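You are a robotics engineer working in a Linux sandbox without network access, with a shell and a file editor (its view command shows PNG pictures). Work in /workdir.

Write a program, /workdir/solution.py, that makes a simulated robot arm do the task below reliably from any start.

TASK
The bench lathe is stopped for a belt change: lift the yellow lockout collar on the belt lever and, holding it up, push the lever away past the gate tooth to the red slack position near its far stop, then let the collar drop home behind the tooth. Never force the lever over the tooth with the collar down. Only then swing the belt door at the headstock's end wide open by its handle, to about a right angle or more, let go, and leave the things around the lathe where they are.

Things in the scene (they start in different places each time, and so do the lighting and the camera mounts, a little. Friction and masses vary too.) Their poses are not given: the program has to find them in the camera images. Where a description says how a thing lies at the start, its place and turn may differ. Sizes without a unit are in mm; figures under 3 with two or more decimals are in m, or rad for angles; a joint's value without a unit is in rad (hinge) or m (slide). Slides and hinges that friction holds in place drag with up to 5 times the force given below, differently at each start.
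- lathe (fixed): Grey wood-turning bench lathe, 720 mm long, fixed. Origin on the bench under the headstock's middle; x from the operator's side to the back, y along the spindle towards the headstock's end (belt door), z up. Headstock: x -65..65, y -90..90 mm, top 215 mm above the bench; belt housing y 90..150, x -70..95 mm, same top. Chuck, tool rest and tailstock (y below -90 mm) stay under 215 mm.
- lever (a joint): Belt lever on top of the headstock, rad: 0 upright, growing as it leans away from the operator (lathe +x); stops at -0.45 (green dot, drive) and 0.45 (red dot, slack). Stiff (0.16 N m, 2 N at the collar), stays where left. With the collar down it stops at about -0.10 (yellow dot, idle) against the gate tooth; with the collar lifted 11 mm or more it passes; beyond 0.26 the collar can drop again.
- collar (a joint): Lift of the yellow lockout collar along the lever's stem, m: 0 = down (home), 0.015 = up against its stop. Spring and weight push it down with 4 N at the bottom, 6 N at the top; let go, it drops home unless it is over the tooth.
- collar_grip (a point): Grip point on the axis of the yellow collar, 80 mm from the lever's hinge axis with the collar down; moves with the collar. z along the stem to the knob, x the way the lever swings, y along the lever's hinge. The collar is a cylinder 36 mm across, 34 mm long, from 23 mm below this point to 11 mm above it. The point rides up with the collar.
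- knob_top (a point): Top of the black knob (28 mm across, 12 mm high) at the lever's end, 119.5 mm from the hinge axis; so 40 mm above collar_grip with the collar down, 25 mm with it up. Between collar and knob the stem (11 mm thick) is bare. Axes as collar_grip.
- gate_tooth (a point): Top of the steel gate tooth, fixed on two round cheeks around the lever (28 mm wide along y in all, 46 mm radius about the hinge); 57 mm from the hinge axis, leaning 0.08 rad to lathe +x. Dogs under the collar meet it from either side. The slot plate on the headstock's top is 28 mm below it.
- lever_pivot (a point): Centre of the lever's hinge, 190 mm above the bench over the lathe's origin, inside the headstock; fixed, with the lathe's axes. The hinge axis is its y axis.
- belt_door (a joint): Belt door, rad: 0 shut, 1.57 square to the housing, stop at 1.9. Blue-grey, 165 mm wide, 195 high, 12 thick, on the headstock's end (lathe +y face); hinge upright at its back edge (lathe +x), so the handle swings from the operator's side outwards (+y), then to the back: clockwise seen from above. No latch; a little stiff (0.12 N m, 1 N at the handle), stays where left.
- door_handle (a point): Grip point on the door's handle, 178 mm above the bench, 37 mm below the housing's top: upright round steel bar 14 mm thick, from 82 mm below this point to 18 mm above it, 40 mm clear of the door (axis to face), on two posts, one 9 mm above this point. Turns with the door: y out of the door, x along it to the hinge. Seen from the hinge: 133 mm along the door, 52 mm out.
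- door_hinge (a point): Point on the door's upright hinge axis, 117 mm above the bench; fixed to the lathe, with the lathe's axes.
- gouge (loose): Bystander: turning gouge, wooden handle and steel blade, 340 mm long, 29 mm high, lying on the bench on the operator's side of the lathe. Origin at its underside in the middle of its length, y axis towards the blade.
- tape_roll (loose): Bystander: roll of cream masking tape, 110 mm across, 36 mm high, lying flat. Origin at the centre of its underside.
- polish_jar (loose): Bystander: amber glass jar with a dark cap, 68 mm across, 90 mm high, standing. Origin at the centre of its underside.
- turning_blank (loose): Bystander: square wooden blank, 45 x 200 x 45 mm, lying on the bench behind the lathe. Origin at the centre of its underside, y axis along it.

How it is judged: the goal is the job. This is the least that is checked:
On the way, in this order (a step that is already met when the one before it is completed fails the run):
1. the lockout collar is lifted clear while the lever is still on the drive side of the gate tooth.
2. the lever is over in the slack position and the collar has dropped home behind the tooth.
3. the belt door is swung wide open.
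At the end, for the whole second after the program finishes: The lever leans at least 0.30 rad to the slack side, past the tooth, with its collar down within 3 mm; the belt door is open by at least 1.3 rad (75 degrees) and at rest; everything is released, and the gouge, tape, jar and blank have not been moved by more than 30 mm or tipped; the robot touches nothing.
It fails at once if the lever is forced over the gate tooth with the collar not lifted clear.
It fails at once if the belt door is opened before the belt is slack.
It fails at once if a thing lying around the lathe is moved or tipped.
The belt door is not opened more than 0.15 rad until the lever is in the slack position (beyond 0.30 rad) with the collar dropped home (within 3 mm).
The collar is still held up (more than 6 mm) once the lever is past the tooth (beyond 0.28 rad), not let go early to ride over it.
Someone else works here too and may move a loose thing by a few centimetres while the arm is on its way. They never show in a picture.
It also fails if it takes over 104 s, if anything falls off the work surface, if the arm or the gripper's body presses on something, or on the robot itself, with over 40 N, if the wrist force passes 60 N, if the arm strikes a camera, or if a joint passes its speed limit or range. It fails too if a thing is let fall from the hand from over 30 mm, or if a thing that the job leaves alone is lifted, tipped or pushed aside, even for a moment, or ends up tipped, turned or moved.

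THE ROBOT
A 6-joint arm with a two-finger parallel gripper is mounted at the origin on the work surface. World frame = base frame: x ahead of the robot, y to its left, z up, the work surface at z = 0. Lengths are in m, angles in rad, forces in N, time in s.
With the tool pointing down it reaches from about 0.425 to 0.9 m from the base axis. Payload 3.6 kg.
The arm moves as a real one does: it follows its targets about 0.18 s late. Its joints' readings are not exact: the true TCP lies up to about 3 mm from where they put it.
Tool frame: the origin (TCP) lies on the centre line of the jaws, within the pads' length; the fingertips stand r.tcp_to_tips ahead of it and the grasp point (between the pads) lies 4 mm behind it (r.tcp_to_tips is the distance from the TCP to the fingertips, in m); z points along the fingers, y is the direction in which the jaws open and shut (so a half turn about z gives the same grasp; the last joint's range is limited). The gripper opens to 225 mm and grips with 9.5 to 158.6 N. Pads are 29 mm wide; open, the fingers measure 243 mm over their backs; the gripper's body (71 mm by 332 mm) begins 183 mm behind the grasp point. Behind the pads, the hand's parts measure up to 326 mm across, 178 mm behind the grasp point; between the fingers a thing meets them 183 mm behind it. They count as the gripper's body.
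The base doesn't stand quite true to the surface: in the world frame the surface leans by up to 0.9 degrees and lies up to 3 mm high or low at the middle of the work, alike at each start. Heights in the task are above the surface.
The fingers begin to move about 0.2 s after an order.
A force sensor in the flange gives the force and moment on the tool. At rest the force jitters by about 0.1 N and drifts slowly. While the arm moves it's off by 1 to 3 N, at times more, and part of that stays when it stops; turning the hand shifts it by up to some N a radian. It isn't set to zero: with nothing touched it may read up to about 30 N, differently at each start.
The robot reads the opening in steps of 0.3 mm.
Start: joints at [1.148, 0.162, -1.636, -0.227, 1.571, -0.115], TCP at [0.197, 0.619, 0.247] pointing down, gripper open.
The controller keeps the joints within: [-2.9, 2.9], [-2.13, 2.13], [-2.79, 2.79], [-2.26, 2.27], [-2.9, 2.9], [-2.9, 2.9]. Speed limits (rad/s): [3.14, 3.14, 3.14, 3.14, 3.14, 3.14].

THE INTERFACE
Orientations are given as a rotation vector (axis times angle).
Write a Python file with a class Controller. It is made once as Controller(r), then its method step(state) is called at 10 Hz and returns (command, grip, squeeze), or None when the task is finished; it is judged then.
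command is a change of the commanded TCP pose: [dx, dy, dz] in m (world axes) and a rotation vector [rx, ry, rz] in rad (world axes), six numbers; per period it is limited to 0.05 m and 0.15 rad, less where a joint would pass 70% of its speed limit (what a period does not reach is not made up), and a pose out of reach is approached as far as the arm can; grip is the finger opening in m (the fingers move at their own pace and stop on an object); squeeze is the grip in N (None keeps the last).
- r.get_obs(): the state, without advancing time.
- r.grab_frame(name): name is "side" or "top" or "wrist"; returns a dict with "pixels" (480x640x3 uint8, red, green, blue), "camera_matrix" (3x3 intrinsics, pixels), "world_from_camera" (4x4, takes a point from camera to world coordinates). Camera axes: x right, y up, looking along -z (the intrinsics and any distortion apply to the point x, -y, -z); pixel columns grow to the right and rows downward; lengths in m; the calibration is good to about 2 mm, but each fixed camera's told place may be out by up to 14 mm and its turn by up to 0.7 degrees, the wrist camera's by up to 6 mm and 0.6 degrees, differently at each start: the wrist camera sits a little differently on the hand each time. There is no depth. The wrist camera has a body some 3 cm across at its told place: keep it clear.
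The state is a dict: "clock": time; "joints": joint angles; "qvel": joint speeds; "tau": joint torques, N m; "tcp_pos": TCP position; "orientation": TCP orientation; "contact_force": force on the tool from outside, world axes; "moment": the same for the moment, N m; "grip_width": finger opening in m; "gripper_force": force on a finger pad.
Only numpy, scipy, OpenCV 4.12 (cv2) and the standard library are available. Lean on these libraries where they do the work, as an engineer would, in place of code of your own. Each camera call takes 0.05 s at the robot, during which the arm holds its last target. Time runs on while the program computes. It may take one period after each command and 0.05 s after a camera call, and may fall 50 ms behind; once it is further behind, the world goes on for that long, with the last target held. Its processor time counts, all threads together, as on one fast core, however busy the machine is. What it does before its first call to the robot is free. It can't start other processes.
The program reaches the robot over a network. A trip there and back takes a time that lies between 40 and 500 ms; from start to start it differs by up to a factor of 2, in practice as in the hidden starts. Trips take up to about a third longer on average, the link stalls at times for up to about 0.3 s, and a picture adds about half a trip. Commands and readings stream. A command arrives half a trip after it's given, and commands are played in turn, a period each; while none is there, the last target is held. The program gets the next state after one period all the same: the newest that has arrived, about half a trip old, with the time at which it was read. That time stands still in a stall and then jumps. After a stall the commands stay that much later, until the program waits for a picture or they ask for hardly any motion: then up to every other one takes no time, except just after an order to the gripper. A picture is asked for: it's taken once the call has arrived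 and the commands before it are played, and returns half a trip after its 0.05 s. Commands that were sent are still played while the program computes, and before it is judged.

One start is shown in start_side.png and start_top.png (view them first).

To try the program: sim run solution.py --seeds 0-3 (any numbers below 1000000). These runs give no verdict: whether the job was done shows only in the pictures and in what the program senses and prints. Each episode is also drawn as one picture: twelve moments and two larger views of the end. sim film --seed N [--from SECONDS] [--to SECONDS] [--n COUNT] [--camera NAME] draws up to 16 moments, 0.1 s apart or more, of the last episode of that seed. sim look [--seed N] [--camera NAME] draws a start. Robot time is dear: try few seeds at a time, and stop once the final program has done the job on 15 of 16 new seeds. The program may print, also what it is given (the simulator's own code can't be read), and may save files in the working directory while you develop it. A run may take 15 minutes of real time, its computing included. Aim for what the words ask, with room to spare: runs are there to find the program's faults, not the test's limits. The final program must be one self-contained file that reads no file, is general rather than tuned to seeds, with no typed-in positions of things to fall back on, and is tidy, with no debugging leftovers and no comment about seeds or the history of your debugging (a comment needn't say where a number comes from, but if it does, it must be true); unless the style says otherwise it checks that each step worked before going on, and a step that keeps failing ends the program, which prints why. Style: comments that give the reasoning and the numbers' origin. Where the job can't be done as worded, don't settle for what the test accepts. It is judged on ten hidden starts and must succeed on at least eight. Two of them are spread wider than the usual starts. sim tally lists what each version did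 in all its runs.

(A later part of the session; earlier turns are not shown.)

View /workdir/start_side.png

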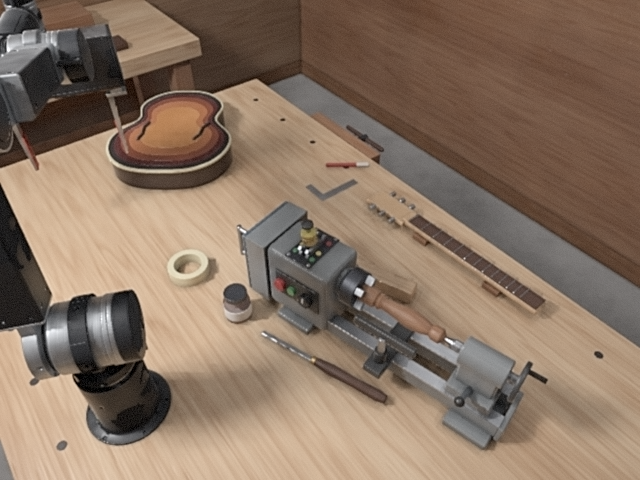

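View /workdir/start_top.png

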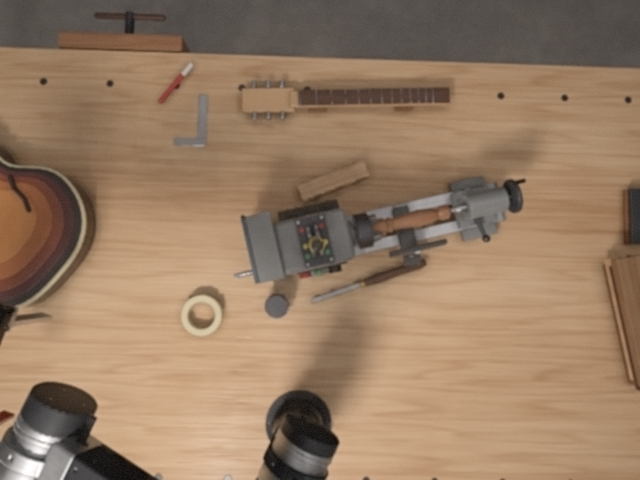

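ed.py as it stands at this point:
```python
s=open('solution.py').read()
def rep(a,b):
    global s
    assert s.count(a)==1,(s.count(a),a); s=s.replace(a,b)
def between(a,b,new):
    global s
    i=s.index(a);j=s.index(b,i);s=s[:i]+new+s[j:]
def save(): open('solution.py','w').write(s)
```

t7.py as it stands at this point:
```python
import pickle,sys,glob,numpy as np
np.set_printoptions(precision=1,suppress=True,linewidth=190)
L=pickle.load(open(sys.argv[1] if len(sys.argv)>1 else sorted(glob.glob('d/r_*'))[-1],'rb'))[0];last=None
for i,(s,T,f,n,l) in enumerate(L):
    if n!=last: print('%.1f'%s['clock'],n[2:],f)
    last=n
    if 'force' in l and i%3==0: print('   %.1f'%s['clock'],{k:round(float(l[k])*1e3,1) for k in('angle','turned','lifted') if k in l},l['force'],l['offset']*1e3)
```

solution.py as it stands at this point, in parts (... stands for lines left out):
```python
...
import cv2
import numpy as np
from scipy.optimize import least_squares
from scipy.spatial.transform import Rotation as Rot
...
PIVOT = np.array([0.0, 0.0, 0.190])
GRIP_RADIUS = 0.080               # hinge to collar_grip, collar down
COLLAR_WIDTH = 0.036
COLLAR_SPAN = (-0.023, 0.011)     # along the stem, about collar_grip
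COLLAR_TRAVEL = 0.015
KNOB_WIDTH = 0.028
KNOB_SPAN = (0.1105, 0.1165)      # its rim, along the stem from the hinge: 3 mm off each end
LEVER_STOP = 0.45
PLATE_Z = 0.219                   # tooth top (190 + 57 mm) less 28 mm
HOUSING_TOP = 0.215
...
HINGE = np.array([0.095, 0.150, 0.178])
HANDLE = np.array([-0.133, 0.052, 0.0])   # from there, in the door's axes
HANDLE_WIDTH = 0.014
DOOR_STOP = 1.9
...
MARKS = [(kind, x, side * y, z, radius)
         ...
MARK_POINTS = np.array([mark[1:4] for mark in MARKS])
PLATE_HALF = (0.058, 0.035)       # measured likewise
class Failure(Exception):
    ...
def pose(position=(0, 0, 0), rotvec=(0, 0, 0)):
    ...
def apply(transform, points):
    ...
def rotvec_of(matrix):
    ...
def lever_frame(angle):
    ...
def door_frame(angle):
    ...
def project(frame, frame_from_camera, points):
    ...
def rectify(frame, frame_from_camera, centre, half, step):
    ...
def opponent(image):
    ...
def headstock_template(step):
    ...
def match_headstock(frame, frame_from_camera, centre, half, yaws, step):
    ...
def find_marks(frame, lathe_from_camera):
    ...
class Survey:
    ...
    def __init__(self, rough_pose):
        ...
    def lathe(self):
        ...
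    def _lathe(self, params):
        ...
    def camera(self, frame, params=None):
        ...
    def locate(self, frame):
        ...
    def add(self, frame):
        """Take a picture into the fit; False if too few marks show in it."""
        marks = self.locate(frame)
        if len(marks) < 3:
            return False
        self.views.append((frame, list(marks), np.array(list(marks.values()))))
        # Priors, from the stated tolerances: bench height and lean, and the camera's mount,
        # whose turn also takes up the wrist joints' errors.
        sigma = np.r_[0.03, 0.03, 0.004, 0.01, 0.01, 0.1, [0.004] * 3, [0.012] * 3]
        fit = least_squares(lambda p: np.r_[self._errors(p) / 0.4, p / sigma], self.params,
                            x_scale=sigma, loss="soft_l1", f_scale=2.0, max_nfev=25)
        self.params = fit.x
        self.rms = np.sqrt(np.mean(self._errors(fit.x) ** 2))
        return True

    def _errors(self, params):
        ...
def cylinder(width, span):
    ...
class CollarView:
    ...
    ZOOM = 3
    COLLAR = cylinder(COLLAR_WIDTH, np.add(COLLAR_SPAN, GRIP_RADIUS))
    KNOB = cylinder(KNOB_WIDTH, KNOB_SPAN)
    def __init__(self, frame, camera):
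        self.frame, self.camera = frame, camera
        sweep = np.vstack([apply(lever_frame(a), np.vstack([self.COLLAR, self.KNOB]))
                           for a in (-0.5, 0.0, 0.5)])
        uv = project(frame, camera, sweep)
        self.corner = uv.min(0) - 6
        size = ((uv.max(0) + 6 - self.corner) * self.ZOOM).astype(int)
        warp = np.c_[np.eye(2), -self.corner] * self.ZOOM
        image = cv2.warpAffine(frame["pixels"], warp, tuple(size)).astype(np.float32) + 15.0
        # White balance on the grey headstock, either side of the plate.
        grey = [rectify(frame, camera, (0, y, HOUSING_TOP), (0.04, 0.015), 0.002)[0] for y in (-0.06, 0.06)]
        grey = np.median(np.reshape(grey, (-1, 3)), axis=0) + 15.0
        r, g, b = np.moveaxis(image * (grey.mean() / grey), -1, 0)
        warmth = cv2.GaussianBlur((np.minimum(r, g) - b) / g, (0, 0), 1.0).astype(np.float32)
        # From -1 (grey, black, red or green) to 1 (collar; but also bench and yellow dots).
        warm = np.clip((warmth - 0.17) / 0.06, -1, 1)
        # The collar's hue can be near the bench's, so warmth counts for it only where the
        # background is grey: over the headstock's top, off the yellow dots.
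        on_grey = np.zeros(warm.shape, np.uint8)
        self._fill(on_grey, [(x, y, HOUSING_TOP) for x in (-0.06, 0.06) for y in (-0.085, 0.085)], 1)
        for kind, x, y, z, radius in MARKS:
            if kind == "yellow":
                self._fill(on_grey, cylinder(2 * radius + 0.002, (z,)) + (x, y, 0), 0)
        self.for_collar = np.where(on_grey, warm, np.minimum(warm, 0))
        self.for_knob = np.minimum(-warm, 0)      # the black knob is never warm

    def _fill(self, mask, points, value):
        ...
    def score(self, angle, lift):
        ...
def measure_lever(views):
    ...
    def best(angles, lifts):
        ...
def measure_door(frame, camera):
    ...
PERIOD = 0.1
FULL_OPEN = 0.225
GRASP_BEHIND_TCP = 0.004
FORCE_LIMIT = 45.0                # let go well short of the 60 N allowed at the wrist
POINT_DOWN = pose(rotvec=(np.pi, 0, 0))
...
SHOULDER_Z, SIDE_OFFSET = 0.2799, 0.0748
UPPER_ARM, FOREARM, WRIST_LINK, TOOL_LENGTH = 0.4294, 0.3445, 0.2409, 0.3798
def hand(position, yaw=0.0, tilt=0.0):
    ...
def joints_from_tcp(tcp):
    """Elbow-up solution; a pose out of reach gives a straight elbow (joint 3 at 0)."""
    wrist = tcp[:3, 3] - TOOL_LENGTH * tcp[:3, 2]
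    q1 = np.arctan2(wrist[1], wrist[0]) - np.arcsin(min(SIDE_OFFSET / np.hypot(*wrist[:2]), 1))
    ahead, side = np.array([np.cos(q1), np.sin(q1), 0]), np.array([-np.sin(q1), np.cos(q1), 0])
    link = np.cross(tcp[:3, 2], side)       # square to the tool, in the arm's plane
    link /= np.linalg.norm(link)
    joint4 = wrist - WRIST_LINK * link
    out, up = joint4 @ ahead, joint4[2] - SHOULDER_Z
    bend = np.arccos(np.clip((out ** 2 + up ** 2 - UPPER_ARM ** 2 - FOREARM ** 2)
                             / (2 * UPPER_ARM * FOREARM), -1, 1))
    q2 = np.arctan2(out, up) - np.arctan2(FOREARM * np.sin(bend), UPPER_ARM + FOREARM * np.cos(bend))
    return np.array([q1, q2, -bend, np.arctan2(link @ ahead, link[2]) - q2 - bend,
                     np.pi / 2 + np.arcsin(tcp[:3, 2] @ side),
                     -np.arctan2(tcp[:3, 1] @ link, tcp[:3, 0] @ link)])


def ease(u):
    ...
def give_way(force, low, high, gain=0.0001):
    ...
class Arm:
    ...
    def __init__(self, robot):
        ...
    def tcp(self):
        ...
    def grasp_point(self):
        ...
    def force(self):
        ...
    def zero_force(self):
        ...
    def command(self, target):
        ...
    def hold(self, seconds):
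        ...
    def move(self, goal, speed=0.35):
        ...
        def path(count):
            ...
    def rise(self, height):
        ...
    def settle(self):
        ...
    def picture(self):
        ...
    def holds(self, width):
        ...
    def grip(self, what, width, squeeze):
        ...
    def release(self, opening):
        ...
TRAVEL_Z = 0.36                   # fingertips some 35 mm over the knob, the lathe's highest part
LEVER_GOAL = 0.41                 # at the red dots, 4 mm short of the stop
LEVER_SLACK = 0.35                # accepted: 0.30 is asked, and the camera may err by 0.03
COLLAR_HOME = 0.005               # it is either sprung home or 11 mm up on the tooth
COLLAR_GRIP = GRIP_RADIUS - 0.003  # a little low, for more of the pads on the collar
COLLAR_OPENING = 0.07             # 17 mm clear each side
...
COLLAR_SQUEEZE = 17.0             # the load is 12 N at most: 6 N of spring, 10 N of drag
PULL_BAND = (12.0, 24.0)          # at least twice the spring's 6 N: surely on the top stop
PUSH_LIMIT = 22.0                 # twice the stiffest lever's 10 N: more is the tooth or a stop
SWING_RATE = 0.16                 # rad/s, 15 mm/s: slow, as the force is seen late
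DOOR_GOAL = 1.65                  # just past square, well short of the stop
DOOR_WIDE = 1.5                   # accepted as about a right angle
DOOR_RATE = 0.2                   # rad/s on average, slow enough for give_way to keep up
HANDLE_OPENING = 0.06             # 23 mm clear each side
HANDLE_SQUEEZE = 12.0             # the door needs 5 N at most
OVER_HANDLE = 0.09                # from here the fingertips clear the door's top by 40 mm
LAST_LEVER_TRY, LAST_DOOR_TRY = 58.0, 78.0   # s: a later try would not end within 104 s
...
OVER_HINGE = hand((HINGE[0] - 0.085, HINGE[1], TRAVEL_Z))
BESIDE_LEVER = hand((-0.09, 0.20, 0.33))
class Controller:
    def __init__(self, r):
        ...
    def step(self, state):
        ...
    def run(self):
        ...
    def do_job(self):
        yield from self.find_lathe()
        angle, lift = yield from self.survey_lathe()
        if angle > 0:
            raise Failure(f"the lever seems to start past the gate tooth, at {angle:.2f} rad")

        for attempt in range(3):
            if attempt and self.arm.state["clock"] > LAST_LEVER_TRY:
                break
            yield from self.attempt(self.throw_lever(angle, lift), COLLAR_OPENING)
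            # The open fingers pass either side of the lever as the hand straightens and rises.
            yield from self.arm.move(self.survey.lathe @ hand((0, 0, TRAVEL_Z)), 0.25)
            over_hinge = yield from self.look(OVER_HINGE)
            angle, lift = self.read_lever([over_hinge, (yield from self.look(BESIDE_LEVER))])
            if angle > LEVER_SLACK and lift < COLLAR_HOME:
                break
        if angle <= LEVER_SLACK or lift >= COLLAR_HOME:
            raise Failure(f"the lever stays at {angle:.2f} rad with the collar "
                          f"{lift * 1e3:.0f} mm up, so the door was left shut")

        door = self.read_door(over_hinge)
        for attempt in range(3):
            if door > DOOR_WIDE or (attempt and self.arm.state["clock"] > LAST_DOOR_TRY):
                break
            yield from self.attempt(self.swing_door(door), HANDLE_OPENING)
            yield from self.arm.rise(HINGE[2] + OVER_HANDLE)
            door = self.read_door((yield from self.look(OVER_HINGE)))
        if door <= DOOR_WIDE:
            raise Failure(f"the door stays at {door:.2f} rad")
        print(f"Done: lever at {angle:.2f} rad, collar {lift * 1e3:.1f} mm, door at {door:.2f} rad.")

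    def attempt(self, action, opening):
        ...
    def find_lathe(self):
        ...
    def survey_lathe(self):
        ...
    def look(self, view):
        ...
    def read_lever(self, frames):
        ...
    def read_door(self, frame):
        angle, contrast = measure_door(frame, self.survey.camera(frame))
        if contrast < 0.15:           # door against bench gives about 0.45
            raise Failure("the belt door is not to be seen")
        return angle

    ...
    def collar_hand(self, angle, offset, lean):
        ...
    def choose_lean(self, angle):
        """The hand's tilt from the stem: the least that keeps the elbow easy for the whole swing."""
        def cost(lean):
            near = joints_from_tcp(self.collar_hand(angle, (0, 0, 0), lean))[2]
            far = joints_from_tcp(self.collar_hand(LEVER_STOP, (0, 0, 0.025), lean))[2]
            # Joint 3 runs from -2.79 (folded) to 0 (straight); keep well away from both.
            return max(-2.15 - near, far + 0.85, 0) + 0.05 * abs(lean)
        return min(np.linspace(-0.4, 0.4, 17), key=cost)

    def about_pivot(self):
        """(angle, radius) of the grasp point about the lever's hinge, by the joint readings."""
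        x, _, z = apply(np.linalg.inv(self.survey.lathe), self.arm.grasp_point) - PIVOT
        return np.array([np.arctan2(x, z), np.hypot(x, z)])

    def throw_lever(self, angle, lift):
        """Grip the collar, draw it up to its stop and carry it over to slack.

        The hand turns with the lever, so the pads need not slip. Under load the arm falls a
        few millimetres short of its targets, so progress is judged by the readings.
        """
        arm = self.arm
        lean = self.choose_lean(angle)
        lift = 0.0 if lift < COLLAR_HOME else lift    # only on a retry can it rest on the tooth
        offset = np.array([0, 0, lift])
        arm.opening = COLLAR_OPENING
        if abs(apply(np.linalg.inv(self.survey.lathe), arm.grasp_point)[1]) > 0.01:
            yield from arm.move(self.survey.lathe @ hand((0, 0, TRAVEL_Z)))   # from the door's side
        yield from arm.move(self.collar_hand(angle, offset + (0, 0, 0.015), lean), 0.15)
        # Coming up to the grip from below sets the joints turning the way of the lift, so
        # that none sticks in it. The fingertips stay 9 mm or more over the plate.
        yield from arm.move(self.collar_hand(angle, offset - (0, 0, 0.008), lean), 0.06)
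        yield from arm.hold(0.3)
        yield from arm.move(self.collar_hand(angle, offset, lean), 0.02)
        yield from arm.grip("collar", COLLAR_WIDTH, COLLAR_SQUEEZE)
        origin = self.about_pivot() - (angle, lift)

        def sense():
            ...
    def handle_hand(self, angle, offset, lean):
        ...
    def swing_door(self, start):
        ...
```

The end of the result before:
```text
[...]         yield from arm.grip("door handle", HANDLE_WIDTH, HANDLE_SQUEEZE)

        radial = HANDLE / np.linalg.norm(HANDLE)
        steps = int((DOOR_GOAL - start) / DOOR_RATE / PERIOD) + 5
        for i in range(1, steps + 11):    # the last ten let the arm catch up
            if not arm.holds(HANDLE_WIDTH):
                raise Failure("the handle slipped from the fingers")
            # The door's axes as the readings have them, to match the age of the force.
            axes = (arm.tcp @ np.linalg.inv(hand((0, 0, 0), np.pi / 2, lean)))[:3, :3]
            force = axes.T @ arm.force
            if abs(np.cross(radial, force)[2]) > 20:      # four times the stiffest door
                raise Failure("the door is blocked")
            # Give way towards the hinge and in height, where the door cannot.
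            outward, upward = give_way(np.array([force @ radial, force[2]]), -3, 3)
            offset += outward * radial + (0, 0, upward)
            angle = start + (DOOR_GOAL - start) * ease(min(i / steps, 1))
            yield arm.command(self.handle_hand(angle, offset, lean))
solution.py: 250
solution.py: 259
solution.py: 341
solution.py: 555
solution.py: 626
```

```bash
cd /workdir; python3 - <<'E'
from ed import *
rep('''"""Take a picture into the fit; False if too few marks show in it."""''','''"""Take a picture into the fit, unless too few marks show in it."""''')
rep("            return False\n","            return\n");rep("** 2))\n        return True\n","** 2))\n")
rep("0.002)[0] for y in (-0.06, 0.06)]","0.002)[0]\n                for y in (-0.06, 0.06)]")
rep("        self._fill(on_grey, [(x, y, HOUSING_TOP) for x in (-0.06, 0.06) for y in (-0.085, 0.085)], 1)\n","        top = [(x, y, HOUSING_TOP) for x in (-0.06, 0.06) for y in (-0.085, 0.085)]\n        self._fill(on_grey, top, 1)\n")
rep("    q2 = np.arctan2(out, up) - np.arctan2(FOREARM * np.sin(bend), UPPER_ARM + FOREARM * np.cos(bend))","    q2 = np.arctan2(out, up) - np.arctan2(FOREARM * np.sin(bend),\n                                          UPPER_ARM + FOREARM * np.cos(bend))")
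rep('''collar {lift * 1e3:.1f} mm, door at {door:.2f} rad.")''','''collar {lift * 1e3:.1f} mm up, "
              f"door at {door:.2f} rad.")''')
rep("the least that keeps the elbow easy for the whole swing.","the least that keeps the elbow easy all the way.")
rep("stay 9 mm or more","stay 10 mm or more")
rep("The hand turns with the lever, so the pads need not slip.","The hand turns with the lever, so the pads need not twist.")
rep("door against bench gives about 0.45","door against bench gives 0.3 to 0.5")
save()
E
sed -n 306,472p solution.py; cat solution.py dbg.py > dev.py; sim run dev.py --seeds 117,123,127,133
```

```text
        uv = project(frame, camera, apply(door_frame(angle), strip)).astype(np.float32)
        scores.append(cv2.remap(blueness, uv[..., 0], uv[..., 1], cv2.INTER_LINEAR).mean())
    return angles[np.argmax(scores)], max(scores) - np.median(scores)


# ---------------------------------------------------------------------------
# The arm
# ---------------------------------------------------------------------------
PERIOD = 0.1
FULL_OPEN = 0.225
GRASP_BEHIND_TCP = 0.004
FORCE_LIMIT = 45.0                # let go well short of the 60 N allowed at the wrist
POINT_DOWN = pose(rotvec=(np.pi, 0, 0))

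# The arm's lengths, fitted to logged joint angles and TCP poses.
SHOULDER_Z, SIDE_OFFSET = 0.2799, 0.0748
UPPER_ARM, FOREARM, WRIST_LINK, TOOL_LENGTH = 0.4294, 0.3445, 0.2409, 0.3798


def hand(position, yaw=0.0, tilt=0.0):
    """TCP pose with the grasp point at position, pointing down, jaws along y before the yaw."""
    return (pose(position, (0, 0, yaw)) @ pose(rotvec=(0, tilt, 0))
            @ pose((0, 0, -GRASP_BEHIND_TCP)) @ POINT_DOWN)


def joints_from_tcp(tcp):
    """Elbow-up solution; a pose out of reach gives a straight elbow (joint 3 at 0)."""
    wrist = tcp[:3, 3] - TOOL_LENGTH * tcp[:3, 2]
    q1 = np.arctan2(wrist[1], wrist[0]) - np.arcsin(min(SIDE_OFFSET / np.hypot(*wrist[:2]), 1))
    ahead, side = np.array([np.cos(q1), np.sin(q1), 0]), np.array([-np.sin(q1), np.cos(q1), 0])
    link = np.cross(tcp[:3, 2], side)       # square to the tool, in the arm's plane
    link /= np.linalg.norm(link)
    joint4 = wrist - WRIST_LINK * link
    out, up = joint4 @ ahead, joint4[2] - SHOULDER_Z
    bend = np.arccos(np.clip((out ** 2 + up ** 2 - UPPER_ARM ** 2 - FOREARM ** 2)
                             / (2 * UPPER_ARM * FOREARM), -1, 1))
    q2 = np.arctan2(out, up) - np.arctan2(FOREARM * np.sin(bend),
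                                          UPPER_ARM + FOREARM * np.cos(bend))
    return np.array([q1, q2, -bend, np.arctan2(link @ ahead, link[2]) - q2 - bend,
                     np.pi / 2 + np.arcsin(tcp[:3, 2] @ side),
                     -np.arctan2(tcp[:3, 1] @ link, tcp[:3, 0] @ link)])


def ease(u):
    return u * u * (3 - 2 * u)


def give_way(force, low, high, gain=0.0001):
    """One period's shift of the target that brings each force component back into its band.

    In contact the arm gives 5 to 20 N/mm (measured), and a correction shows in the readings up
    to 1 s later, so the gain (m/s per N) is low and the rate is capped at 2 mm/s.
    """
    return np.clip(gain * (force - np.clip(force, low, high)), -0.002, 0.002) * PERIOD


class Arm:
    """Motions as generators that yield one command a period, and the latest readings."""

    def __init__(self, robot):
        self.robot = robot
        self.state = robot.get_obs()
        self.target = self.tcp
        self.opening, self.squeeze = FULL_OPEN, 20.0
        self.gripping = False
        self.free_readings = []
        self.bias = np.zeros(6)

    @property
    def tcp(self):
        return pose(self.state["tcp_pos"], self.state["orientation"])

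    @property
    def grasp_point(self):
        return apply(self.tcp, (0, 0, -GRASP_BEHIND_TCP))

    @property
    def force(self):
        """Force on the tool in world axes, less the sensor's offset."""
        return self.state["contact_force"] - self.bias[:3] - self.tcp[:3, :3] @ self.bias[3:]

    def zero_force(self):
        """Refit the sensor's offset; call at rest with nothing touched.

        Logs show it to be one vector fixed in the world plus one fixed in the hand, which
        readings at different turns of the hand tell apart.
        """
        self.free_readings.append((np.c_[np.eye(3), self.tcp[:3, :3]], self.state["contact_force"]))
        rows, readings = zip(*self.free_readings)
        self.bias = np.linalg.lstsq(np.vstack(rows), np.concatenate(readings), rcond=0.02)[0]
        self.bias[:3] += self.force   # drift: the newest reading counts in full

    def command(self, target):
        if self.gripping and np.linalg.norm(self.force) > FORCE_LIMIT:
            raise Failure(f"the wrist force rose to {np.linalg.norm(self.force):.0f} N")
        change = np.r_[target[:3, 3] - self.target[:3, 3],
                       rotvec_of(target[:3, :3] @ self.target[:3, :3].T)]
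        self.target = target
        return change, self.opening, self.squeeze

    def hold(self, seconds):
        for _ in range(round(seconds / PERIOD)):
            yield self.command(self.target)

    def move(self, goal, speed=0.35):
        """Straight, eased move at no more than speed, and 1.5 rad/s at any joint.

        That is well under the 2.2 rad/s at which the robot would drop part of a command.
        """
        start = self.target
        shift = goal[:3, 3] - start[:3, 3]
        turn = rotvec_of(goal[:3, :3] @ start[:3, :3].T)

        def path(count):
            for u in ease(np.linspace(0, 1, count + 1)):
                target = pose(rotvec=u * turn) @ start
                target[:3, 3] = start[:3, 3] + u * shift
                yield target

        joints = np.array([joints_from_tcp(target) for target in path(20)])
        if joints[:, 2].max() == 0:
            raise Failure("the way leads out of the arm's reach")
        # Easing peaks at 1.5 times the mean speed.
        seconds = max(1.5 * np.linalg.norm(shift) / speed,
                      20 * np.abs(np.diff(joints, axis=0)).max() / 1.5)
        for target in list(path(int(seconds / PERIOD) + 3))[1:]:
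            yield self.command(target)

    def rise(self, height):
        yield from self.move(pose((0, 0, max(height - self.target[2, 3], 0))) @ self.target, 0.25)

    def settle(self):
        """Wait in free air until the readings show the arm at rest on its target."""
        for _ in range(35):
            yield self.command(self.target)
            miss = np.linalg.inv(self.target) @ self.tcp
            if (np.linalg.norm(miss[:3, 3]) < 0.002 and np.linalg.norm(rotvec_of(miss)) < 0.01
                    and np.abs(self.state["qvel"]).max() < 0.01):
                return
        self.target = self.tcp        # commands are changes: start again from here
        raise Failure("the arm did not reach its target")

    def picture(self):
        """A wrist picture at rest. It queues behind the commands, so only the lag is waited out."""
        yield from self.hold(0.6)
        frame = self.robot.grab_frame("wrist")
        self.state = self.robot.get_obs()
        self.zero_force()
        return frame

    def holds(self, width):
        return abs(self.state["grip_width"] - width) < 0.003 and self.state["gripper_force"] > 5

    def grip(self, what, width, squeeze):
        """Close on a thing of known width, from rest in free air."""
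        yield from self.hold(0.5)
        yield from self.settle()
        if np.linalg.norm(self.force) > 12:
            raise Failure(f"the open fingers touch something at the {what}")
        self.zero_force()
        self.opening, self.squeeze, self.gripping = 0.0, squeeze, True
        for _ in range(30):
            yield self.command(self.target)
            if self.holds(width) and self.state["gripper_force"] > 0.8 * squeeze:
                return
        raise Failure(f"the fingers closed to {self.state['grip_width'] * 1e3:.0f} mm, "
                      f"not on the {what}")
seed 117: ran (59.3 s, 2.4 s of it while the program computed)
  peaks (forces smoothed over 0.04 s; joint_speed as a share of its limit): {'wrist_N': 35.1, 'joint_speed': 0.44}
  printed:
     t 19.1 lever [-422.   -3.  793.] rms 0.22 [6, 7, 8, 8, 9] [10.8 -8.2 -2.9  2.6  5.1  0.9  1.9 -3.4  4.8 -1.5  5.3 -7.3] door 
     t 37.9 lever [445.  -2. 859.] rms 0.23 [6, 7, 8, 8, 9, 6, 5] [ 10.8  -8.2  -2.9   2.5   6.5  -2.2   2.   -3.5   4.9  -1.2   5.5 -10.8] door 
    Done: lever at 0.44 rad, collar 0.0 mm up, door at 1.62 rad.
    d/r_1799224540671.pk lathe 0.503 -0.201 yaw -0.48
     lean 0.10 swing from -0.430 to 0.385 n 64 lift over tooth [14.7 14.9] F [ -6.1  -9.1 -35. ] [  3.6   4.8 -10.1] slip 0.9
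     door F [-6.8 -9.8 -8.6] [15.7  0.2  3.8] off [ 2.4 -1.  -1.4]
seed 123: ran (56.99 s, 2.37 s of it while the program computed)
  peaks (forces smoothed over 0.04 s; joint_speed as a share of its limit): {'wrist_N': 33.83, 'joint_speed': 0.44}
  printed:
     t 18.9 lever [-422.   -3.  770.] rms 0.18 [7, 7, 8, 8, 8] [ -8.9 -11.6  -4.3   6.1   4.7   6.    2.4   1.7  -1.7  -2.4   1.8  -6.6] door 
     t 36.5 lever [458.  -2. 898.] rms 0.17 [7, 7, 8, 8, 8, 6, 6] [ -9.  -11.6  -4.3   4.    5.5  -3.3   2.7   1.4  -1.6  -2.2   2.5 -16.2] door 
    Done: lever at 0.46 rad, collar 0.0 mm up, door at 1.62 rad.
    d/r_1799224539639.pk lathe 0.498 -0.304 yaw -0.30
     lean 0.05 swing from -0.425 to 0.381 n 62 lift over tooth [14.7 14.9] F [ -7.7  -9.3 -33.4] [ 4.8  3.5 -8.9] slip 1.1
     door F [-11.8 -13.9 -10.7] [21.1  0.8  3.9] off [ 4.3 -1.7 -1.5]
seed 127: ran (57.91 s, 2.41 s of it while the program computed)
  peaks (forces smoothed over 0.04 s; joint_speed as a share of its limit): {'wrist_N': 34.03, 'joint_speed': 0.44}
  printed:
     t 18.9 lever [-288.   -3.  722.] rms 0.20 [7, 8, 8, 6, 8] [-8.5 -2.7 -2.4 11.5  0.2 -0.5  1.9  1.   3.4 -2.2 -7.2 -0.7] door 
     t 37.2 lever [440.   1. 757.] rms 0.22 [7, 8, 8, 6, 8, 6, 6] [ -8.6  -2.7  -2.4  10.5   0.7 -13.8   2.3   1.    3.6  -2.6  -6.3 -14.3] door 
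    Done: lever at 0.44 rad, collar 1.0 mm up, door at 1.62 rad.
    d/r_1799224542617.pk lathe 0.597 -0.119 yaw 0.53
     lean 0.00 swing from -0.286 to 0.389 n 66 lift over tooth [14.8 15. ] F [-10.  -14.  -30.3] [ 7.6  8.8 -6.9] slip 2.5
     door F [-24.3 -13.8 -21.7] [24.3  6.8 22.9] off [ 0.8 -0.3 -1.1]
seed 133: ran (58.0 s, 2.4 s of it while the program computed)
  peaks (forces smoothed over 0.04 s; joint_speed as a share of its limit): {'wrist_N': 31.12, 'joint_speed': 0.44}
  printed:
     t 19.2 lever [-245.   -1.  715.] rms 0.19 [7, 8, 8, 6, 8] [-12.6  -7.   -2.8   7.1   5.3  -0.7   1.7  -2.1  -2.5  -8.1   0.2   1.3] door 
     t 36.6 lever [453.  -2. 891.] rms 0.19 [7, 8, 8, 6, 8, 6, 6] [-12.7  -6.9  -2.8   7.8   6.1 -10.6   2.2  -2.2  -2.6  -8.1   1.6  -8.3] door 
    Done: lever at 0.45 rad, collar 0.0 mm up, door at 1.62 rad.
    d/r_1799224540929.pk lathe 0.629 -0.091 yaw 0.05
     lean -0.15 swing from -0.253 to 0.379 n 52 lift over tooth [14.9 15. ] F [ -7.2  -4.4 -31.3] [  5.8   4.7 -10.3] slip 1.3
     door F [-8.5 -7.6 -8.6] [15.9  1.8  3.9] off [ 2.1 -0.8 -0.5]
seed 117 drawn, picture: /workdir/pics/film_18_117.png
seed 123 drawn, picture: /workdir/pics/film_18_123.png
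seed 127 drawn, picture: /workdir/pics/film_18_127.png
seed 133 drawn, picture: /workdir/pics/film_18_133.png
4 run
```

```bash
cd /workdir; python3 t7.py d/r_1799224542617.pk | sed -n '/swing_door.\]/,$p' | head -36; sim run solution.py --seeds 500-507
```

```text
42.8 ['attempt', 'swing_door'] [-22.9  -5.9  22.8]
   42.8 {'angle': 0.6} [-22.8   6.7  22.7] [-0.2  0.1  0.2]
   43.1 {'angle': 10.1} [-23.8   6.8  22.5] [-0.7  0.3  0.8]
   43.4 {'angle': 30.3} [-24.    6.   22.7] [-1.3  0.5  1.4]
   43.7 {'angle': 60.4} [-5.7 -2.  -5.4] [-1.5  0.6  1.4]
   44.0 {'angle': 99.5} [  9.1  -7.5 -20.9] [-1.4  0.5  1. ]
   44.3 {'angle': 146.9} [  8.3  -7.2 -20.6] [-1.2  0.5  0.4]
   44.6 {'angle': 201.7} [ 19.8 -11.2 -20.5] [-0.8  0.3 -0.1]
   44.9 {'angle': 263.2} [ 24.  -13.3 -18.1] [-0.3  0.1 -0.6]
   45.2 {'angle': 330.4} [ 19.9 -11.4  -9.4] [ 0.3 -0.1 -0.9]
   45.5 {'angle': 402.7} [ 1.8 -4.8 21.6] [ 0.4 -0.2 -0.5]
   45.8 {'angle': 479.2} [ 0.2 -4.1 21. ] [ 0.4 -0.2  0. ]
   46.1 {'angle': 559.0} [ 5.9 -5.6 14.1] [ 0.5 -0.2  0.4]
   46.4 {'angle': 641.5} [11.3 -8.8  6. ] [ 0.7 -0.3  0.6]
   46.7 {'angle': 725.6} [10.9 -7.5  4.7] [ 1.  -0.4  0.7]
   47.0 {'angle': 810.8} [ 6.3 -5.8  9.5] [ 1.2 -0.5  0.8]
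   47.3 {'angle': 896.0} [ 1.2 -4.2 12.9] [ 1.2 -0.5  1.1]
   47.6 {'angle': 980.6} [-0.8 -5.  13.2] [ 1.2 -0.5  1.4]
   47.9 {'angle': 1063.7} [-0.2 -3.2 10.4] [ 1.2 -0.5  1.7]
   48.2 {'angle': 1144.5} [-1.  -3.1  9.2] [ 1.2 -0.5  1.9]
   48.5 {'angle': 1222.2} [-1.6 -3.6  6.5] [ 1.2 -0.5  2. ]
   48.8 {'angle': 1296.0} [-1.8 -2.3  5.4] [ 1.2 -0.5  2.1]
   49.1 {'angle': 1365.0} [-5.4 -2.5 -4.3] [ 1.2 -0.5  2.1]
   49.4 {'angle': 1428.5} [-6.5 -1.7 -6.5] [ 1.2 -0.5  2. ]
   49.7 {'angle': 1485.6} [-6.1 -2.6 -9.5] [ 1.1 -0.4  1.9]
   50.0 {'angle': 1535.6} [ -6.5  -2.9 -13. ] [ 1.1 -0.4  1.6]
   50.3 {'angle': 1577.5} [ -4.5  -1.8 -10. ] [ 1.  -0.4  1.4]
   50.6 {'angle': 1610.7} [-4.8 -3.  -9.8] [ 1.  -0.4  1.2]
   50.9 {'angle': 1634.3} [ -0.6  -4.7 -14.3] [ 1.  -0.4  0.9]
   51.2 {'angle': 1647.4} [ -2.   -3.9 -20. ] [ 1.  -0.4  0.4]
   51.5 {'angle': 1650.0} [ -1.2  -4.1 -20.6] [ 1.  -0.4 -0.1]
   51.8 {'angle': 1650.0} [ -7.3  -1.8 -17.8] [ 1.  -0.4 -0.6]
   52.1 {'angle': 1650.0} [ -7.1  -1.6 -12.6] [ 0.9 -0.4 -0.9]
   52.4 {'angle': 1650.0} [-7.1 -1.5 -8.8] [ 0.8 -0.3 -1.1]
52.5 ['attempt', 'release'] [-4.7  5.8 -7.4]
53.3 ['rise', 'move'] [-0.2 -0.6 -0.2]
seed 500: ran (56.71 s, 2.15 s of it while the program computed)
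  peaks (forces smoothed over 0.04 s; joint_speed as a share of its limit): {'wrist_N': 33.65, 'joint_speed': 0.44}
  printed:
    Done: lever at 0.44 rad, collar 0.5 mm up, door at 1.63 rad.
seed 501: ran (57.24 s, 2.17 s of it while the program computed)
  peaks (forces smoothed over 0.04 s; joint_speed as a share of its limit): {'wrist_N': 35.91, 'joint_speed': 0.44}
  printed:
    Done: lever at 0.46 rad, collar 0.0 mm up, door at 1.62 rad.
seed 502: ran (58.98 s, 2.27 s of it while the program computed)
  peaks (forces smoothed over 0.04 s; joint_speed as a share of its limit): {'wrist_N': 35.38, 'joint_speed': 0.44}
  printed:
    Done: lever at 0.45 rad, collar 0.0 mm up, door at 1.64 rad.
seed 503: ran (57.13 s, 2.09 s of it while the program computed)
  peaks (forces smoothed over 0.04 s; joint_speed as a share of its limit): {'wrist_N': 36.46, 'joint_speed': 0.44}
  printed:
    Done: lever at 0.44 rad, collar 0.0 mm up, door at 1.62 rad.
seed 504: ran (56.67 s, 2.08 s of it while the program computed)
  peaks (forces smoothed over 0.04 s; joint_speed as a share of its limit): {'wrist_N': 37.05, 'joint_speed': 0.44}
  printed:
    Done: lever at 0.45 rad, collar 0.0 mm up, door at 1.62 rad.
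seed 505: ran (56.8 s, 2.13 s of it while the program computed)
  peaks (forces smoothed over 0.04 s; joint_speed as a share of its limit): {'wrist_N': 34.65, 'joint_speed': 0.44}
  printed:
    Done: lever at 0.45 rad, collar 0.0 mm up, door at 1.63 rad.
seed 506: ran (56.43 s, 1.98 s of it while the program computed)
  peaks (forces smoothed over 0.04 s; joint_speed as a share of its limit): {'wrist_N': 33.68, 'joint_speed': 0.44}
  printed:
    Done: lever at 0.45 rad, collar 0.0 mm up, door at 1.61 rad.
seed 507: ran (57.46 s, 2.18 s of it while the program computed)
  peaks (forces smoothed over 0.04 s; joint_speed as a share of its limit): {'wrist_N': 34.61, 'joint_speed': 0.44}
  printed:
    Done: lever at 0.44 rad, collar 0.5 mm up, door at 1.64 rad.
seed 500 drawn, picture: /workdir/pics/film_26_500.png
seed 501 drawn, picture: /workdir/pics/film_26_501.png
seed 502 drawn, picture: /workdir/pics/film_26_502.png
seed 503 drawn, picture: /workdir/pics/film_26_503.png
seed 504 drawn, picture: /workdir/pics/film_26_504.png
seed 505 drawn, picture: /workdir/pics/film_26_505.png
seed 506 drawn, picture: /workdir/pics/film_26_506.png
seed 507 drawn, picture: /workdir/pics/film_26_507.png
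8 run
```

```bash
cd /workdir; sim run solution.py --seeds 508-515 | grep -v drawn; python3 - <<'E'
import cv2,glob,numpy as np
I=[cv2.imread(sorted(glob.glob(f'pics/film_*_{s}.png'))[-1]) for s in range(500,516)]
cv2.imwrite('m.png',np.vstack([np.hstack([i[675:1005,60:560] for i in I[k:k+4]]) for k in range(0,16,4)]))
cv2.imwrite('m2.png',np.vstack([np.hstack([cv2.resize(x,None,fx=1.5,fy=1.5) for i in I[k:k+4] for x in(i[60:210,80:240],i[510:660,980:1140])]) for k in range(0,16,4)]))
E
sim film --seed 504 --from 21 --to 33 --n 12 --camera wrist; sim tally
```

View /workdir/m.png

View /workdir/m2.png

```text
seed 508: ran (57.76 s, 2.12 s of it while the program computed)
  peaks (forces smoothed over 0.04 s; joint_speed as a share of its limit): {'wrist_N': 34.3, 'joint_speed': 0.43}
  printed:
    Done: lever at 0.45 rad, collar 0.0 mm up, door at 1.64 rad.
seed 509: ran (55.22 s, 1.99 s of it while the program computed)
  peaks (forces smoothed over 0.04 s; joint_speed as a share of its limit): {'wrist_N': 32.49, 'joint_speed': 0.44}
  printed:
    Done: lever at 0.46 rad, collar 0.0 mm up, door at 1.64 rad.
seed 510: ran (58.92 s, 2.15 s of it while the program computed)
  peaks (forces smoothed over 0.04 s; joint_speed as a share of its limit): {'wrist_N': 37.03, 'joint_speed': 0.44}
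  printed:
    Done: lever at 0.44 rad, collar 0.0 mm up, door at 1.63 rad.
seed 511: ran (59.96 s, 2.08 s of it while the program computed)
  peaks (forces smoothed over 0.04 s; joint_speed as a share of its limit): {'wrist_N': 30.56, 'joint_speed': 0.44}
  printed:
    Done: lever at 0.44 rad, collar 0.0 mm up, door at 1.62 rad.
seed 512: ran (57.35 s, 2.02 s of it while the program computed)
  peaks (forces smoothed over 0.04 s; joint_speed as a share of its limit): {'wrist_N': 32.29, 'joint_speed': 0.43}
  printed:
    Done: lever at 0.45 rad, collar 0.0 mm up, door at 1.62 rad.
seed 513: ran (56.28 s, 2.1 s of it while the program computed)
  peaks (forces smoothed over 0.04 s; joint_speed as a share of its limit): {'wrist_N': 30.69, 'joint_speed': 0.44}
  printed:
    Done: lever at 0.46 rad, collar 0.0 mm up, door at 1.63 rad.
seed 514: ran (57.01 s, 2.04 s of it while the program computed)
  peaks (forces smoothed over 0.04 s; joint_speed as a share of its limit): {'wrist_N': 31.84, 'joint_speed': 0.44}
  printed:
    Done: lever at 0.45 rad, collar 0.0 mm up, door at 1.62 rad.
seed 515: ran (59.14 s, 2.01 s of it while the program computed)
  peaks (forces smoothed over 0.04 s; joint_speed as a share of its limit): {'wrist_N': 34.48, 'joint_speed': 0.43}
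  printed:
    Done: lever at 0.43 rad, collar 0.0 mm up, door at 1.63 rad.
8 run
picture: /workdir/pics/part_0_504.png
version 1, probe.py: 1 runs, on seeds 1; peak wrist force 0 N, highest fall 0 mm, largest shift of a thing to be left alone 0 mm
version 2, probe.py: 1 runs, on seeds 1; peak wrist force 3 N, highest fall 0 mm, largest shift of a thing to be left alone 0 mm
version 3, dev.py: 1 runs, on seeds 1; peak wrist force 32 N, highest fall 0 mm, largest shift of a thing to be left alone 0 mm
version 4, dev.py: 1 runs, on seeds 8; peak wrist force 41 N, highest fall 0 mm, largest shift of a thing to be left alone 0 mm
version 5, dev.py: 1 runs, on seeds 8; peak wrist force 48 N, highest fall 0 mm, largest shift of a thing to be left alone 0 mm
version 6, dev.py: 5 runs, on seeds 2-5,8; peak wrist force 36 N, highest fall 0 mm, largest shift of a thing to be left alone 0 mm
version 7, dev.py: 4 runs, on seeds 3-4,6-7; peak wrist force 34 N, highest fall 0 mm, largest shift of a thing to be left alone 0 mm
version 8, dev.py: 4 runs, on seeds 117,123,127,133; peak wrist force 35 N, highest fall 0 mm, largest shift of a thing to be left alone 0 mm
version 9, solution.py as it stands: 16 runs, on seeds 500-515; peak wrist force 37 N, highest fall 0 mm, largest shift of a thing to be left alone 0 mm
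```

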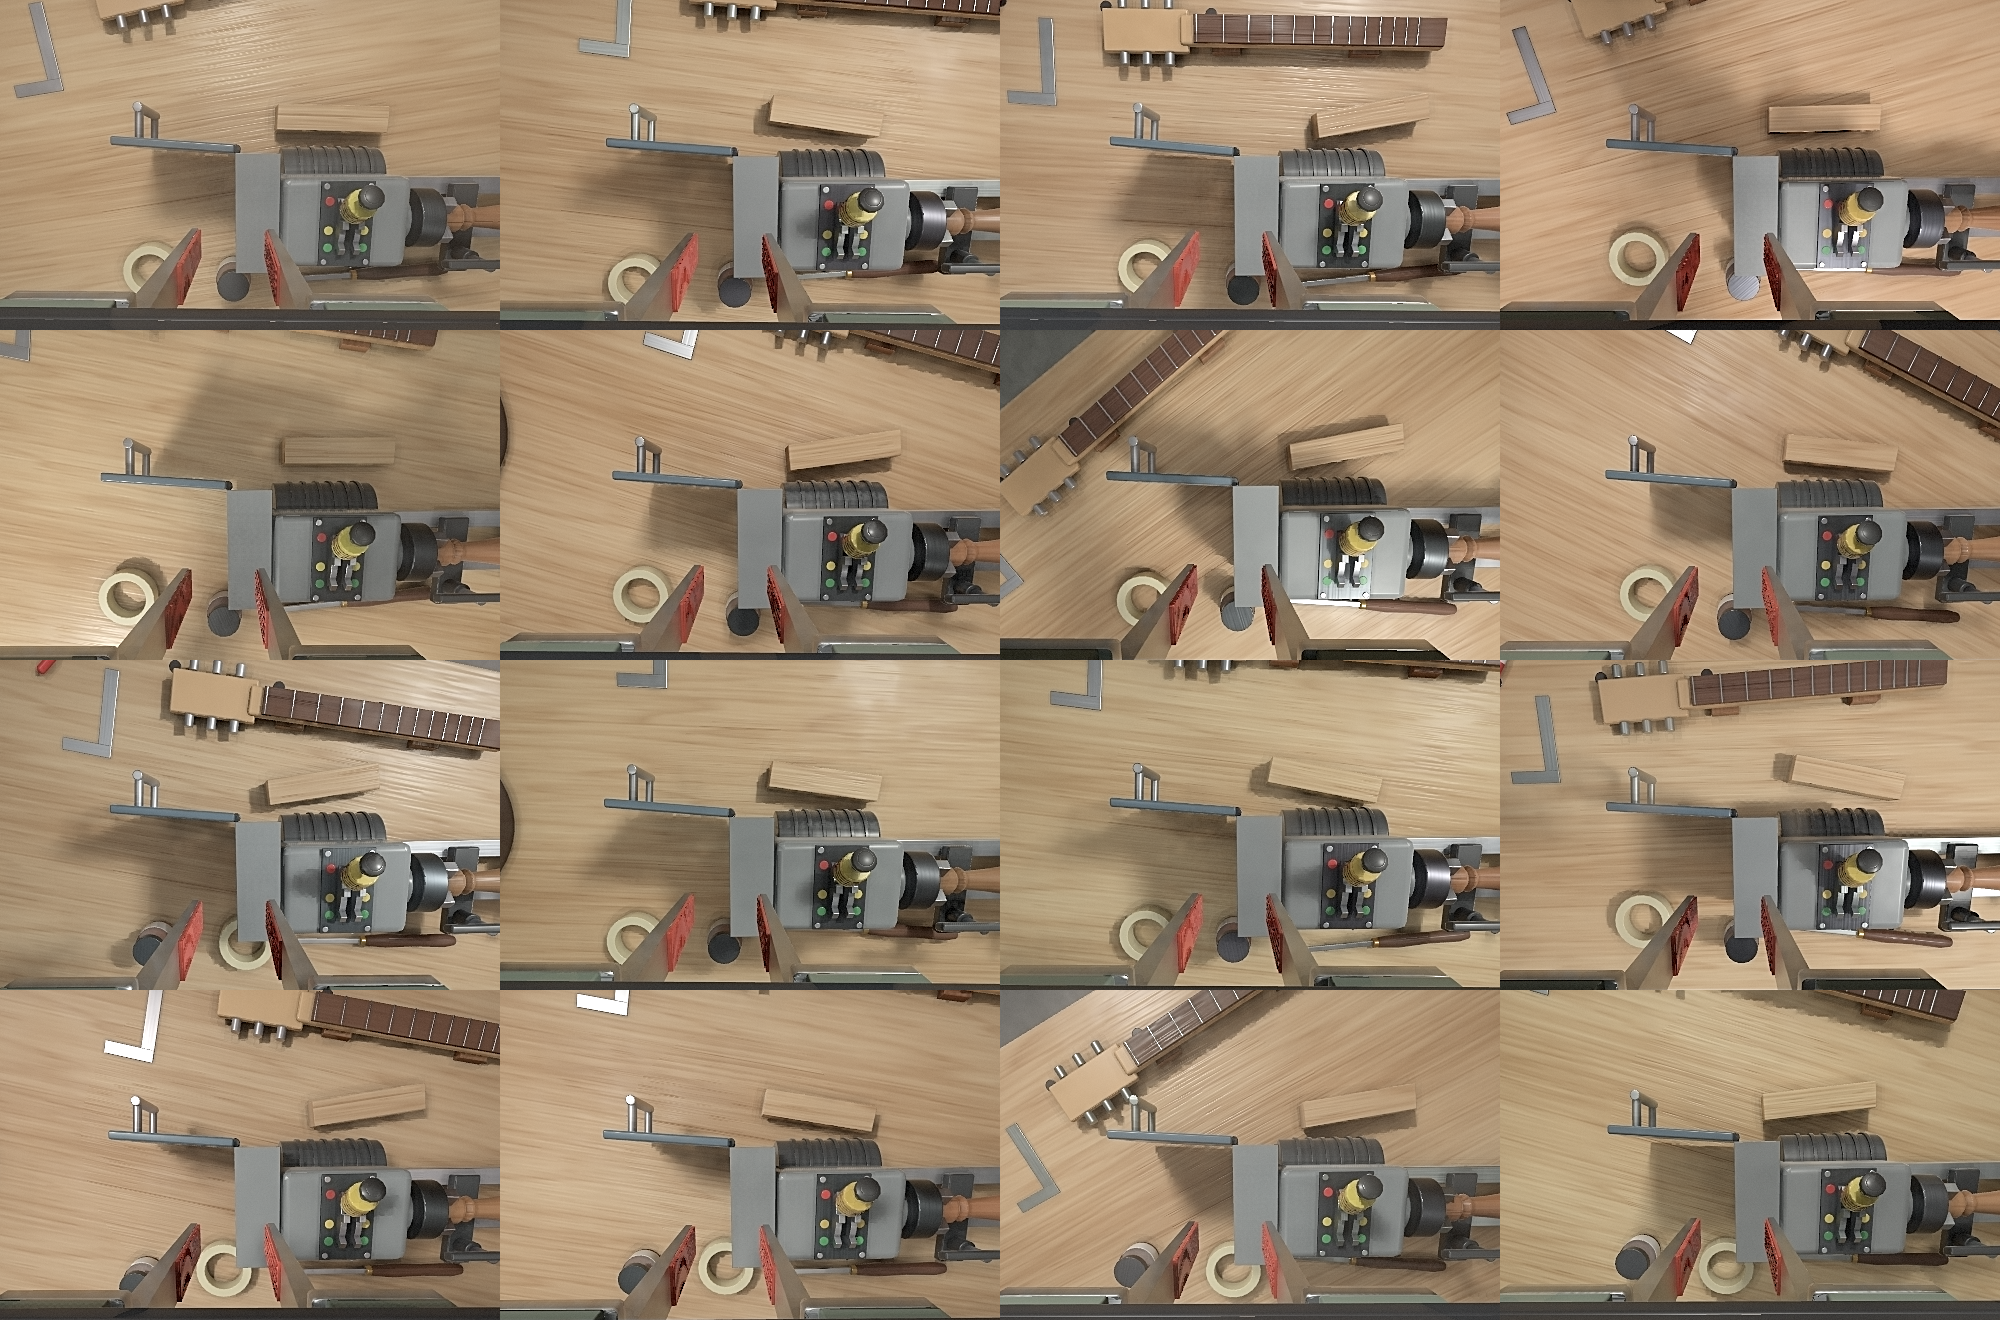

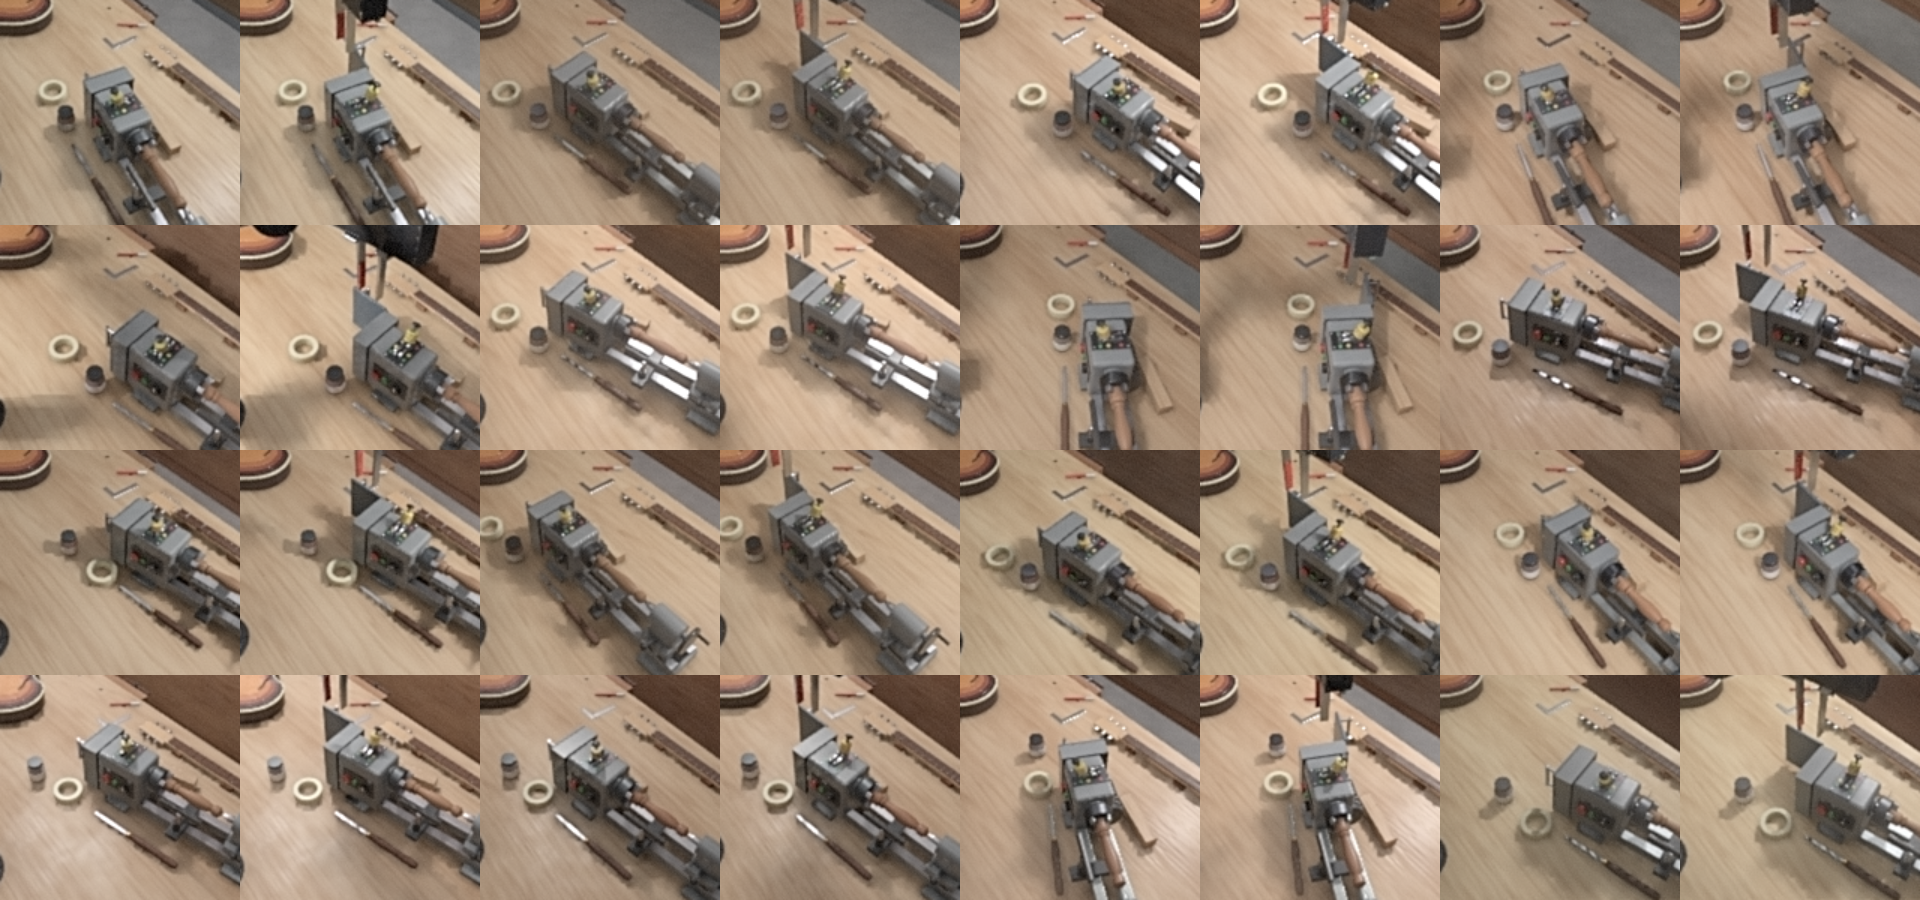

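View /workdir/pics/part_0_504.png

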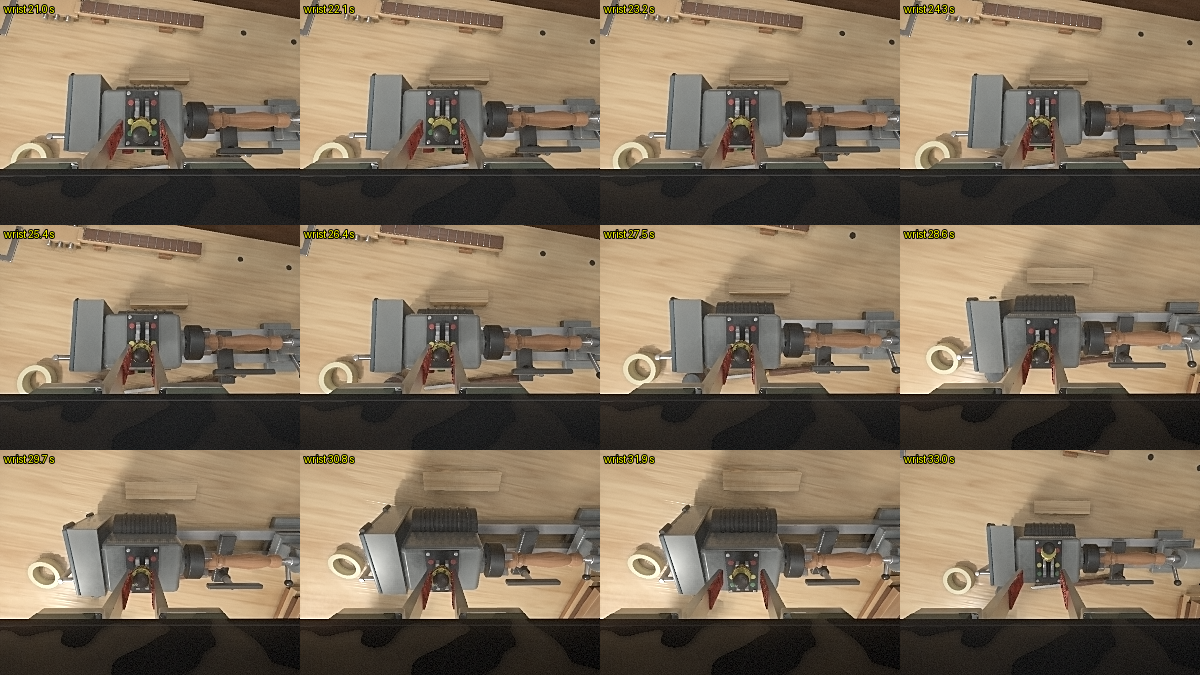

